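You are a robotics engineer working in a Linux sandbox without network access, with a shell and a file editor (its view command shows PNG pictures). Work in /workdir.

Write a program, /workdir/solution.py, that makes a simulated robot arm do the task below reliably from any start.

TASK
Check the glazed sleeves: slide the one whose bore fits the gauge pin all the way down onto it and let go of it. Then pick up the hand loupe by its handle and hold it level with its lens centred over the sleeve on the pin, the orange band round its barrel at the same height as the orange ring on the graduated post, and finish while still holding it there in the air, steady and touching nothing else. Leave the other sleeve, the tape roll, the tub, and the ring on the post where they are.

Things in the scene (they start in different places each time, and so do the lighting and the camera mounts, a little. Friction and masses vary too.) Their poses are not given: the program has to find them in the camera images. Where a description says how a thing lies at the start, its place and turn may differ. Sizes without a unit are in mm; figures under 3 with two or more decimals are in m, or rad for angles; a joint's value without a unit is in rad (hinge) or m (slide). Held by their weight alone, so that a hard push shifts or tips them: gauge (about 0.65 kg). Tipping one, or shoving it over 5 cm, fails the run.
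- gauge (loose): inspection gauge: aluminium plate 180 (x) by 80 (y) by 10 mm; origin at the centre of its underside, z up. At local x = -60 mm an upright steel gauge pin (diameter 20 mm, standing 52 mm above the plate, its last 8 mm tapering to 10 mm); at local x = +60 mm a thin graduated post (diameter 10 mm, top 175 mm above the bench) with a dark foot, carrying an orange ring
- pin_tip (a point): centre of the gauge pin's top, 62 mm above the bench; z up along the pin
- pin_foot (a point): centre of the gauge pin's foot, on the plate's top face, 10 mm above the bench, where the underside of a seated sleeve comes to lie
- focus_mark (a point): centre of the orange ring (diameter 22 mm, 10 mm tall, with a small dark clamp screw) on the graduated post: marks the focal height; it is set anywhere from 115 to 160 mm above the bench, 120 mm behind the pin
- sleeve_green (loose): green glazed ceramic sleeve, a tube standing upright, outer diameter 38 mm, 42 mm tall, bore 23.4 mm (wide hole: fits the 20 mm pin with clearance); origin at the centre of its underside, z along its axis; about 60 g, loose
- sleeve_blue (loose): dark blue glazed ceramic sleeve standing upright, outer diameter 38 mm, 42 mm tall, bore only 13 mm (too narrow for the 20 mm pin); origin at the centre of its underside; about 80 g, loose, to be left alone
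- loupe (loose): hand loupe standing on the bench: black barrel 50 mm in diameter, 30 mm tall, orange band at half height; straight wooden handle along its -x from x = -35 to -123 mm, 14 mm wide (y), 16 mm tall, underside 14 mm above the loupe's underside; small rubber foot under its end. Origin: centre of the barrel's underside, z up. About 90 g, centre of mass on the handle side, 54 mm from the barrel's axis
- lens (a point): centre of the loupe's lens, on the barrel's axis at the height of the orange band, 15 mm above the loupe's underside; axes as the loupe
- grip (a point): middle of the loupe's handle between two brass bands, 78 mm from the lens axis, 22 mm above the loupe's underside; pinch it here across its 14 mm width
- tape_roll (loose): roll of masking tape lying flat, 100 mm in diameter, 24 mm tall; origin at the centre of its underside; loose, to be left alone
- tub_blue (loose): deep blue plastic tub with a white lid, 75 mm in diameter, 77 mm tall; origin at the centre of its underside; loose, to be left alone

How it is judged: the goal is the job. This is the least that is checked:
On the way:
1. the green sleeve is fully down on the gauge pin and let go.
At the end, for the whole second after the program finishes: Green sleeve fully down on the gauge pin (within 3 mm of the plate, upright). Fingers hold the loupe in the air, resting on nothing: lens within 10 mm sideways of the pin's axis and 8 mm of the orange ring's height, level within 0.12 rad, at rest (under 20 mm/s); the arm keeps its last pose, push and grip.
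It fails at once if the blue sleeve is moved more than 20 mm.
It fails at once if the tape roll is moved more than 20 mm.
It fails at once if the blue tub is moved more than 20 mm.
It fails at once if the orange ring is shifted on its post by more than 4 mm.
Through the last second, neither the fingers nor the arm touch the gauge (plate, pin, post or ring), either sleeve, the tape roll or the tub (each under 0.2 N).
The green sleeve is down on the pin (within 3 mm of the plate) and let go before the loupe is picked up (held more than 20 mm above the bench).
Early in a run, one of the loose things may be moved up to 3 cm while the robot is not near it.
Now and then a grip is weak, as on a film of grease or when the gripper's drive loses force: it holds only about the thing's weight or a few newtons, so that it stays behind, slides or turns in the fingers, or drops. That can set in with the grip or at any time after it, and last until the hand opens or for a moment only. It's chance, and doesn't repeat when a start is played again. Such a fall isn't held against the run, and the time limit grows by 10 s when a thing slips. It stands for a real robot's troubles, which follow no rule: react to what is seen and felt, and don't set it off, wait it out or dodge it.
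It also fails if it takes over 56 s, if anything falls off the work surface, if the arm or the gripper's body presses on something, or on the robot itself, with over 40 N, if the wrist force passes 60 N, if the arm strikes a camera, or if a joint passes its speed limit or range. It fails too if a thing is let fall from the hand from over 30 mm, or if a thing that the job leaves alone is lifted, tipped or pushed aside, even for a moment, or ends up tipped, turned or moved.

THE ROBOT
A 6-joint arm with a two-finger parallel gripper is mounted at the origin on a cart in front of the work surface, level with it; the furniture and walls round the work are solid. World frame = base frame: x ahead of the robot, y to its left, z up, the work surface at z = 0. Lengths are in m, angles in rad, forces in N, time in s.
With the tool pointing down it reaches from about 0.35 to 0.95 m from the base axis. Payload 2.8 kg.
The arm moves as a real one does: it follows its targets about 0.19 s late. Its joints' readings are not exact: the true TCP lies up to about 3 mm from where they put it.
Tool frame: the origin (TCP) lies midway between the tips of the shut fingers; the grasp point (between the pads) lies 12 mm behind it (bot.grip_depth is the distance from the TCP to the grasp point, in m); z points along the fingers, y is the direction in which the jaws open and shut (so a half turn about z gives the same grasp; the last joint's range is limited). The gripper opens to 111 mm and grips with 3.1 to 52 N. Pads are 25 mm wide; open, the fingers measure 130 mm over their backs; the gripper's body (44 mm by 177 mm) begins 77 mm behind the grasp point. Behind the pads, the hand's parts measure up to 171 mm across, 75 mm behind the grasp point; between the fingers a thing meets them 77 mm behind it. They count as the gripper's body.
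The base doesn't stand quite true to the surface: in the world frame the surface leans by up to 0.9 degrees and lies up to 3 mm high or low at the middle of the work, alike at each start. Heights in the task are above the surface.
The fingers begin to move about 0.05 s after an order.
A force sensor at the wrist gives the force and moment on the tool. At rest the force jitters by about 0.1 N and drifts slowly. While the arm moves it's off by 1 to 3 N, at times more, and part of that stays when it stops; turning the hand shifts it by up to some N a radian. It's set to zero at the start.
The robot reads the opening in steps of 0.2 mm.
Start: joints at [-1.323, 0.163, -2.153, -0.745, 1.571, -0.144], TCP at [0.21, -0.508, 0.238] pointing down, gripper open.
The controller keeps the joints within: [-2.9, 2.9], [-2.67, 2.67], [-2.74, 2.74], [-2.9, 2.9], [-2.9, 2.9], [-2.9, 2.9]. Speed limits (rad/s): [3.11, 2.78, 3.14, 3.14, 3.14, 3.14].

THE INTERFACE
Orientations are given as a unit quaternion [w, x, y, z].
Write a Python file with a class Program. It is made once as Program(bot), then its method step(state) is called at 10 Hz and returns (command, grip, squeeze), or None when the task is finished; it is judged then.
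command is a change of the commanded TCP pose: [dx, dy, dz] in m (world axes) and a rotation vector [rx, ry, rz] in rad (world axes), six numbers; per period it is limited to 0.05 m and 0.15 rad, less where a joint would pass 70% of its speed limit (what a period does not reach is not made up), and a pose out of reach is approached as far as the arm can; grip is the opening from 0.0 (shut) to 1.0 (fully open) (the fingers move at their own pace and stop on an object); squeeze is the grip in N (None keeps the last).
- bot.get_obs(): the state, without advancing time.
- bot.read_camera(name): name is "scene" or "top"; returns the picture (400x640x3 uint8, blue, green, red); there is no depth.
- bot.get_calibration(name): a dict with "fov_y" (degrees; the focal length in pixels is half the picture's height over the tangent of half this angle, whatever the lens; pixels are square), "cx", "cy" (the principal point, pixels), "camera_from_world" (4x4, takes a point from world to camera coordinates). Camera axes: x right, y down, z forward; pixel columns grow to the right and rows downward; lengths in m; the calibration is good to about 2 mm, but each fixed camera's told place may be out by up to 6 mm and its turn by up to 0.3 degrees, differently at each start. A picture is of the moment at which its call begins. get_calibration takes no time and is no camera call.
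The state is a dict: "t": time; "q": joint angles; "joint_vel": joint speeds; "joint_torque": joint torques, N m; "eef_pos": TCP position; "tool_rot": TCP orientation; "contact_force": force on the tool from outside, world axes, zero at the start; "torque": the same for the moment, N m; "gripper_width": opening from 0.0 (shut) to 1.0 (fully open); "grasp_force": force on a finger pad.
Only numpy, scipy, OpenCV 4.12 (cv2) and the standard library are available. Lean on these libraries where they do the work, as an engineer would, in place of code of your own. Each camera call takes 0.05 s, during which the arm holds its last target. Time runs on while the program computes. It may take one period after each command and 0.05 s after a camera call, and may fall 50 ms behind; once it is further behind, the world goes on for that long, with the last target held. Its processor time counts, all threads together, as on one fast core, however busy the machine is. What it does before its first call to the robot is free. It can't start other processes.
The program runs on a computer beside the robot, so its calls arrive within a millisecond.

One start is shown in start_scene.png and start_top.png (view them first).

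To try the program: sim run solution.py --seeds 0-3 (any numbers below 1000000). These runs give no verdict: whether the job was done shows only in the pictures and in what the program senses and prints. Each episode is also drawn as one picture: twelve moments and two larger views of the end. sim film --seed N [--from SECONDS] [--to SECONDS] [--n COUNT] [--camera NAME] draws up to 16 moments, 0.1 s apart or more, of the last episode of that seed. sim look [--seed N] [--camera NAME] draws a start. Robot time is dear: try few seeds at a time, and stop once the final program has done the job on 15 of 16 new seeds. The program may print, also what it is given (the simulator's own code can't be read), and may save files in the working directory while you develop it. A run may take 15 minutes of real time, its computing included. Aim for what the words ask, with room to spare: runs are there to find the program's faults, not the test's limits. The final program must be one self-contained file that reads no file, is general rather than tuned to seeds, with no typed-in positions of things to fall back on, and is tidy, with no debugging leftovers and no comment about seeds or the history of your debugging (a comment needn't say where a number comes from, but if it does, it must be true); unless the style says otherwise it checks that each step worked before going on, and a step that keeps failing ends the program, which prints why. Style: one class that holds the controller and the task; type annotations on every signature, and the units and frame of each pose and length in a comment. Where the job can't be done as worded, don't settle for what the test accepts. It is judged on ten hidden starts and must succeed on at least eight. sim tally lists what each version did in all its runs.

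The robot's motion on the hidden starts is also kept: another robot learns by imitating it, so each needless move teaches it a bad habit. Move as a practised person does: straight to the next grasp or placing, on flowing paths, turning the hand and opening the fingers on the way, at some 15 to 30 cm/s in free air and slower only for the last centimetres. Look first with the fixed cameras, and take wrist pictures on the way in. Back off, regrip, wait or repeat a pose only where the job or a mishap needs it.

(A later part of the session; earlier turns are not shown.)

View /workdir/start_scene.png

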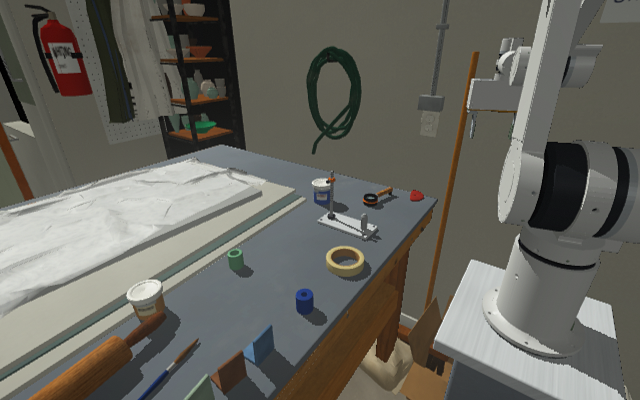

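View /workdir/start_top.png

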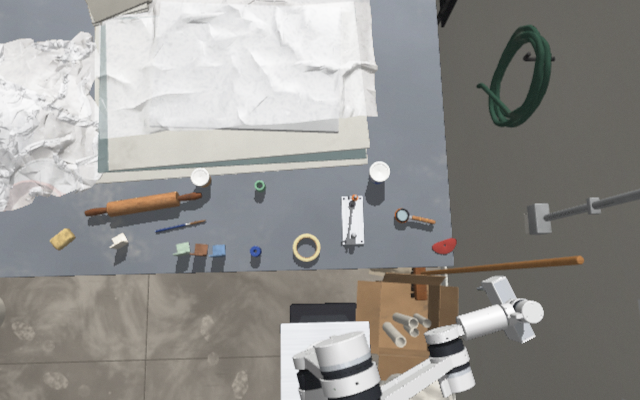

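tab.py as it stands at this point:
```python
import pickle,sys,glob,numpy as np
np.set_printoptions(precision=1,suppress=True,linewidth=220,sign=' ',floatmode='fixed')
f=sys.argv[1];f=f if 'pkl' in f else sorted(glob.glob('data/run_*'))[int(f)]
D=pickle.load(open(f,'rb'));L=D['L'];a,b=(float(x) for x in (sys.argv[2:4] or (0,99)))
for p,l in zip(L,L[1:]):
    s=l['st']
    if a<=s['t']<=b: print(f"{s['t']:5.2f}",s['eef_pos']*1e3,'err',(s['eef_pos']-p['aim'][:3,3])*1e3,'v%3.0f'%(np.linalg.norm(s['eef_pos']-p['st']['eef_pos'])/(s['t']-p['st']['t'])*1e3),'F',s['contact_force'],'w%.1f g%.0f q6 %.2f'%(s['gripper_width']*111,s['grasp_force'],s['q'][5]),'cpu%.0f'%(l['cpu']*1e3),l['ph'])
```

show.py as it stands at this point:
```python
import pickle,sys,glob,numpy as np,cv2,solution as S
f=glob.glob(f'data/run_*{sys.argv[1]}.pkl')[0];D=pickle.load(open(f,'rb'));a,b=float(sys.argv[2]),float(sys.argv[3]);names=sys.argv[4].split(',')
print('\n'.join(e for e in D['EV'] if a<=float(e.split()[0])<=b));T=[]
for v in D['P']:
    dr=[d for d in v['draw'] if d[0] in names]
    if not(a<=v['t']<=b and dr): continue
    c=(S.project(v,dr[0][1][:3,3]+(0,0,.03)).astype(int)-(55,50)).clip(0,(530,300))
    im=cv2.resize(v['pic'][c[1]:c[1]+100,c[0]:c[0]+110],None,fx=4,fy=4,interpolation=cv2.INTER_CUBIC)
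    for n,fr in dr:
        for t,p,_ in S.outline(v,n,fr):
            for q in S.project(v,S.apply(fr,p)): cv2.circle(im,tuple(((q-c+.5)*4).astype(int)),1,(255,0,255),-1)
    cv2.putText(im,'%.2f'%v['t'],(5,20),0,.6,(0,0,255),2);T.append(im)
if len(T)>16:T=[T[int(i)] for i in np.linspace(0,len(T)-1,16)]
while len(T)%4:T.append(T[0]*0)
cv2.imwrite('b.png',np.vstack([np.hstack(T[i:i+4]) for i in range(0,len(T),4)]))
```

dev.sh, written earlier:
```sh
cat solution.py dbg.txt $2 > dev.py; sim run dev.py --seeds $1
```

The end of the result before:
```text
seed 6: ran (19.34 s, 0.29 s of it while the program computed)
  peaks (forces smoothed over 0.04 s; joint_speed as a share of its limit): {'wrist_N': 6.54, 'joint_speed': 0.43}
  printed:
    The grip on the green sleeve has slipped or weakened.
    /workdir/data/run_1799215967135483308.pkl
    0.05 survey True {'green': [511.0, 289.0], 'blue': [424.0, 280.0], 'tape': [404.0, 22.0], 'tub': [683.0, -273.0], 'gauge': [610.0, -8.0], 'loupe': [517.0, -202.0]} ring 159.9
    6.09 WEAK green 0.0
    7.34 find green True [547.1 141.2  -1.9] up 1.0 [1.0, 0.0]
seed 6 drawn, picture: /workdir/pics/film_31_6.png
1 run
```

```bash
cd /workdir; cat > fC.txt <<'E'
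_Q=Program
class Program(_Q):
    tipped=0
    def _seat_sleeve(s):
        if s.tipped:
            if s.tipped>1 and STOP and s.things['green'][2,2]>.5: raise RuntimeError('test over: upright')
            s.tipped+=1
            return (yield from super()._seat_sleeve())
        s.tipped=1
        f=s.things['green']; az=heading(f[:3,3])+AZ
        yaw=wrap(az)
        if abs(wrap(yaw+.7))>1.6: yaw=wrap(yaw+np.pi)
        yield from s._pick('green',pinch(SLEEVE_GRIP,yaw))
        c=pose(apply(s.things['green'],SLEEVE_MIDDLE),az*UP)
        g=s._placing(pose(.012*UP)@c@pose(turn=(0,-1.05,0))@np.linalg.inv(c)@s.things['green'])
        for _ in s._follow(s._plan(g,.025,.01),lambda:g): yield
        yield from s._settle(.003)
        yield from s._release('green')
        g=pose((0,0,.09))@s.aim; g[:3,:3]=s.grasp_axes
        for _ in s._follow(s._plan(g,.04,0),lambda:g): yield
        return False
E
(cat fC.txt; echo "AZ=2.3;STOP=0") > f1.txt; sh dev.sh 7 f1.txt; (cat fC.txt; echo "AZ=-1.65;STOP=1") > f1.txt; sh dev.sh 10 f1.txt;  (cat fC.txt; echo "AZ=3.1;STOP=1") > f1.txt; sh dev.sh 3 f1.txt
```

```text
seed 7: ran (28.91 s, 0.61 s of it while the program computed)
  peaks (forces smoothed over 0.04 s; joint_speed as a share of its limit): {'wrist_N': 10.27, 'joint_speed': 0.66}
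  printed:
    The green sleeve lies on its side.
    The grip on the loupe has slipped or weakened.
    /workdir/data/run_1799216030092737231.pkl
    0.05 survey True {'green': [522.0, 237.0], 'blue': [562.0, 373.0], 'tape': [425.0, 13.0], 'tub': [654.0, -252.0], 'gauge': [603.0, -34.0], 'loupe': [463.0, -240.0]} ring 133.7
    4.57 MOVED loupe [23.   7.8  0.   0.  -0.  -0.5] [-20.1] [83.2]
    8.62 find green True [513.  243.5  17. ] up 0.0 [0.97, 0.0]
    13.22 find green True [533.4 238.1  -1.9] up 1.0 [0.99, 0.0]
    22.67 WEAK loupe 5.6
    23.57 find loupe True [ 488.4 -221.5   -2. ] up 1.0 [0.82, 0.0]
seed 7 drawn, picture: /workdir/pics/film_32_7.png
1 run
seed 10: stopped at 10.39 s: the arm or the gripper's body pressed on something with over 40 N (gripper body/arm wrist3 on test_tile_3_c0) (10.39 s, 0.23 s of it while the program computed)
  peaks (forces smoothed over 0.04 s; joint_speed as a share of its limit): {'wrist_N': 42.57, 'joint_speed': 0.4}
  printed:
    The green sleeve lies on its side.
    The hand has run into something.
seed 10 drawn, picture: /workdir/pics/film_33_10.png
1 run
seed 3: ran (15.96 s, 0.36 s of it while the program computed)
  peaks (forces smoothed over 0.04 s; joint_speed as a share of its limit): {'wrist_N': 5.03, 'joint_speed': 0.7}
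  printed:
    The green sleeve lies on its side.
    Giving up: test over: upright
    /workdir/data/run_1799216058819247487.pkl
    0.05 survey True {'green': [529.0, 169.0], 'blue': [563.0, 318.0], 'tape': [406.0, 140.0], 'tub': [703.0, -258.0], 'gauge': [546.0, 21.0], 'loupe': [486.0, -131.0]} ring 119.0
    8.07 find green True [516.6 175.6  17. ] up 0.0 [0.99, 0.0]
    12.44 find green False [516.6 175.6  17. ] up 0.0 [0.12, 0.0]
    14.41 find green True [540.1 185.2  -1.9] up 1.0 [1.0, 1.0]
seed 3 drawn, picture: /workdir/pics/film_34_3.png
1 run
```

```bash
cd /workdir; sim film --seed 7 --from 8.3 --to 14.5 --n 12; python tab.py data/run_*247487.pkl 8 13 | cut -c1-150;  python show.py 247487 8 15 green
```

View /workdir/pics/film_33_10.png

View /workdir/b.png

```text
picture: /workdir/pics/part_1_7.png
 8.03 [ 523.2  167.7  115.7] err [-0.2  0.1  0.0] v 35 F [-1.1 -0.1  0.4] w68.1 g0 q6 -0.11 cpu64 _seat_sleeve/_seat_sleeve/_stand_up/_pick
 8.29 [ 521.9  166.5  116.7] err [-1.8 -1.7  3.3] v  8 F [-0.9  0.1 -0.6] w68.1 g0 q6 -0.11 cpu1 _seat_sleeve/_seat_sleeve/_stand_up/_pick
 8.39 [ 518.9  165.6  112.0] err [-5.2 -3.8  5.9] v 56 F [-2.4 -2.2  2.2] w68.1 g0 q6 -0.11 cpu8 _seat_sleeve/_seat_sleeve/_stand_up/_pick
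 8.54 [ 519.0  164.1   99.8] err [-5.7 -6.9  3.7] v 82 F [ 0.1 -0.4 -0.1] w68.1 g0 q6 -0.11 cpu0 _seat_sleeve/_seat_sleeve/_stand_up/_pick
 8.64 [ 521.8  164.3   94.6] err [-3.4 -7.9  6.3] v 59 F [-1.3  0.4 -0.5] w68.1 g0 q6 -0.10 cpu1 _seat_sleeve/_seat_sleeve/_stand_up/_pick
 8.74 [ 526.6  166.4   91.7] err [ 0.9 -7.1 11.4] v 60 F [-0.3  0.3 -0.3] w68.1 g0 q6 -0.09 cpu1 _seat_sleeve/_seat_sleeve/_stand_up/_pick
 8.84 [ 529.3  168.2   85.8] err [ 3.2 -6.5 13.8] v 68 F [-1.3  0.7 -0.1] w68.1 g0 q6 -0.09 cpu1 _seat_sleeve/_seat_sleeve/_stand_up/_pick
 8.94 [ 530.0  169.7   77.5] err [ 3.4 -6.3 14.4] v 84 F [ 1.2 -0.9 -0.2] w68.1 g0 q6 -0.08 cpu8 _seat_sleeve/_seat_sleeve/_stand_up/_pick
 9.09 [ 528.4  172.9   64.1] err [ 1.0 -5.0 14.3] v 93 F [ 0.8  0.6 -0.2] w68.1 g0 q6 -0.07 cpu0 _seat_sleeve/_seat_sleeve/_stand_up/_pick
 9.19 [ 528.9  174.2   57.3] err [ 1.2 -4.7 16.1] v 70 F [ 0.5 -0.3  1.3] w68.1 g0 q6 -0.06 cpu0 _seat_sleeve/_seat_sleeve/_stand_up/_pick
 9.29 [ 529.1  175.8   45.6] err [ 1.4 -3.1 13.7] v118 F [-0.3 -0.5  0.5] w68.1 g0 q6 -0.06 cpu0 _seat_sleeve/_seat_sleeve/_stand_up/_pick
 9.39 [ 525.9  176.8   33.8] err [-1.8 -2.1 10.0] v122 F [-1.1 -0.9 -1.0] w68.1 g0 q6 -0.05 cpu0 _seat_sleeve/_seat_sleeve/_stand_up/_pick
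 9.49 [ 525.6  178.0   27.3] err [-2.1 -0.9  9.7] v 66 F [-0.2 -0.6  0.2] w68.1 g0 q6 -0.05 cpu0 _seat_sleeve/_seat_sleeve/_stand_up/_pick
 9.59 [ 526.5  179.8   23.0] err [-1.2  0.9  8.4] v 48 F [-0.5 -0.5  0.7] w68.1 g0 q6 -0.05 cpu1 _seat_sleeve/_seat_sleeve/_stand_up/_pick
 9.69 [ 525.7  180.8   18.4] err [-2.0  1.9  5.0] v 48 F [-0.2 -0.7  0.3] w68.1 g0 q6 -0.05 cpu0 _seat_sleeve/_seat_sleeve/_stand_up/_pick
 9.79 [ 525.8  180.9   14.7] err [-1.9  2.0  1.3] v 37 F [-0.6  0.3 -0.3] w65.4 g0 q6 -0.05 cpu29 _seat_sleeve/_seat_sleeve/_stand_up/_pick
 9.99 [ 528.1  181.0   12.9] err [ 0.4  2.1 -0.5] v 14 F [-0.3 -0.4 -0.6] w42.7 g0 q6 -0.05 cpu0 _seat_sleeve/_seat_sleeve/_stand_up/_pick
10.09 [ 528.6  181.1   12.8] err [ 0.9  2.1 -0.5] v  5 F [-1.1 -0.1  4.1] w36.3 g20 q6 -0.05 cpu2 _seat_sleeve/_seat_sleeve/_stand_up
10.19 [ 528.7  180.9   12.9] err [ 0.9  2.0 -3.5] v  2 F [-0.5  0.9  3.6] w36.3 g20 q6 -0.05 cpu0 _seat_sleeve/_seat_sleeve/_stand_up
10.29 [ 528.7  180.7   12.8] err [  0.9   1.8 -11.4] v  2 F [-0.3  0.2  3.2] w36.3 g20 q6 -0.05 cpu1 _seat_sleeve/_seat_sleeve/_stand_up
10.39 [ 529.3  180.6   14.1] err [  1.6   1.7 -18.4] v 14 F [ 0.1  0.8 -2.1] w36.3 g20 q6 -0.05 cpu1 _seat_sleeve/_seat_sleeve/_stand_up
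10.49 [ 528.5  180.4   21.4] err [  0.8   1.4 -16.3] v 73 F [-2.1 -0.2 -0.7] w36.3 g20 q6 -0.05 cpu1 _seat_sleeve/_seat_sleeve/_stand_up
10.59 [ 529.9  179.7   30.8] err [ 1.4  0.5 -9.0] v 96 F [ 1.5  0.1 -0.1] w36.3 g20 q6 -0.05 cpu1 _seat_sleeve/_seat_sleeve/_stand_up
10.69 [ 528.8  178.1   34.6] err [-0.7 -1.3 -5.5] v 42 F [ 0.0 -0.1 -1.1] w36.3 g20 q6 -0.05 cpu1 _seat_sleeve/_seat_sleeve/_stand_up
10.79 [ 529.4  177.2   34.2] err [-0.9 -2.5 -5.8] v 12 F [-1.0  0.4 -2.2] w36.3 g20 q6 -0.06 cpu1 _seat_sleeve/_seat_sleeve/_stand_up
10.89 [ 530.9  178.0   36.0] err [-0.3 -2.0 -3.9] v 24 F [-0.4 -0.2 -2.4] w36.3 g20 q6 -0.07 cpu0 _seat_sleeve/_seat_sleeve/_stand_up
10.99 [ 533.3  179.2   38.1] err [ 1.2 -1.0 -1.5] v 34 F [ 0.6 -0.5 -0.7] w36.3 g20 q6 -0.07 cpu1 _seat_sleeve/_seat_sleeve/_stand_up
11.09 [ 534.6  180.0   38.5] err [ 1.7 -0.5 -0.9] v 17 F [-0.6 -0.3 -1.9] w36.3 g20 q6 -0.08 cpu1 _seat_sleeve/_seat_sleeve/_stand_up
11.19 [ 535.2  180.4   38.0] err [ 1.4 -0.3 -1.0] v  9 F [-0.6  0.8 -2.5] w36.3 g20 q6 -0.09 cpu0 _seat_sleeve/_seat_sleeve/_stand_up
11.29 [ 537.6  181.1   40.9] err [ 2.9  0.1  2.3] v 38 F [-1.2 -0.2 -1.4] w36.3 g20 q6 -0.09 cpu1 _seat_sleeve/_seat_sleeve/_stand_up
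11.39 [ 539.4  181.6   41.6] err [ 3.8  0.3  3.5] v 20 F [-0.2 -0.3 -1.2] w36.3 g20 q6 -0.10 cpu0 _seat_sleeve/_seat_sleeve/_stand_up
11.49 [ 540.5  181.8   40.2] err [ 3.9  0.2  2.8] v 17 F [-1.3 -0.4 -1.0] w36.3 g20 q6 -0.10 cpu1 _seat_sleeve/_seat_sleeve/_stand_up
11.59 [ 541.8  182.0   38.7] err [ 4.0  0.1  2.3] v 20 F [-0.4 -0.1 -1.0] w36.3 g20 q6 -0.11 cpu0 _seat_sleeve/_seat_sleeve/_stand_up
11.69 [ 543.0  182.1   36.6] err [ 4.2 -0.1  4.5] v 24 F [ 0.1  0.6 -0.2] w36.3 g20 q6 -0.11 cpu1 _seat_sleeve/_seat_sleeve/_stand_up
11.79 [ 540.8  181.5   29.3] err [ 2.1 -0.6  5.0] v 76 F [-1.9  0.1 -1.5] w36.3 g20 q6 -0.11 cpu0 _seat_sleeve/_seat_sleeve/_stand_up
11.89 [ 538.1  181.0   21.9] err [-0.6 -1.1  3.7] v 79 F [ 1.0  0.1 -1.2] w36.3 g20 q6 -0.11 cpu1 _seat_sleeve/_seat_sleeve/_stand_up
11.99 [ 536.1  180.9   16.9] err [-2.6 -1.3  1.8] v 54 F [-0.3  0.3 -2.0] w36.3 g20 q6 -0.11 cpu1 _seat_sleeve/_seat_sleeve/_stand_up
12.09 [ 537.7  181.6   14.4] err [-1.1 -0.6  0.3] v 31 F [ 0.1 -0.2 -1.0] w36.3 g20 q6 -0.11 cpu0 _seat_sleeve/_seat_sleeve/_stand_up/_release
12.19 [ 539.5  182.2   12.4] err [ 0.7  0.0 -1.7] v 27 F [-0.2 -0.5  0.0] w38.9 g0 q6 -0.11 cpu1 _seat_sleeve/_seat_sleeve/_stand_up/_release
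12.29 [ 539.5  182.4   10.3] err [ 0.8  0.2 -3.8] v 21 F [-0.2 -0.0 -0.1] w49.5 g0 q6 -0.11 cpu0 _recover/_release
12.39 [ 539.3  182.4    9.8] err [ 0.6  0.3 -4.3] v  6 F [-0.2  0.1 -0.0] w61.7 g0 q6 -0.11 cpu63 _recover
12.66 [ 538.9  182.2    8.8] err [ 0.2 -0.0 -9.0] v  4 F [-0.1 -0.1 -0.2] w67.9 g0 q6 -0.11 cpu1 _recover
12.76 [ 539.1  181.8    8.8] err [  0.3  -0.4 -16.3] v  4 F [-0.7 -0.3 -1.0] w68.1 g0 q6 -0.11 cpu1 _recover
12.86 [ 540.7  182.0   13.0] err [  2.0  -0.1 -25.8] v 45 F [-0.4  0.1 -1.2] w68.1 g0 q6 -0.11 cpu1 _recover
12.96 [ 540.3  181.9   22.1] err [  1.5  -0.2 -36.0] v 91 F [ 1.1  0.1 -1.0] w68.1 g0 q6 -0.11 cpu1 _recover
8.07 find green True [516.6 175.6  17. ] up 0.0 [0.99, 0.0]
12.44 find green False [516.6 175.6  17. ] up 0.0 [0.12, 0.0]
14.41 find green True [540.1 185.2  -1.9] up 1.0 [1.0, 1.0]
```

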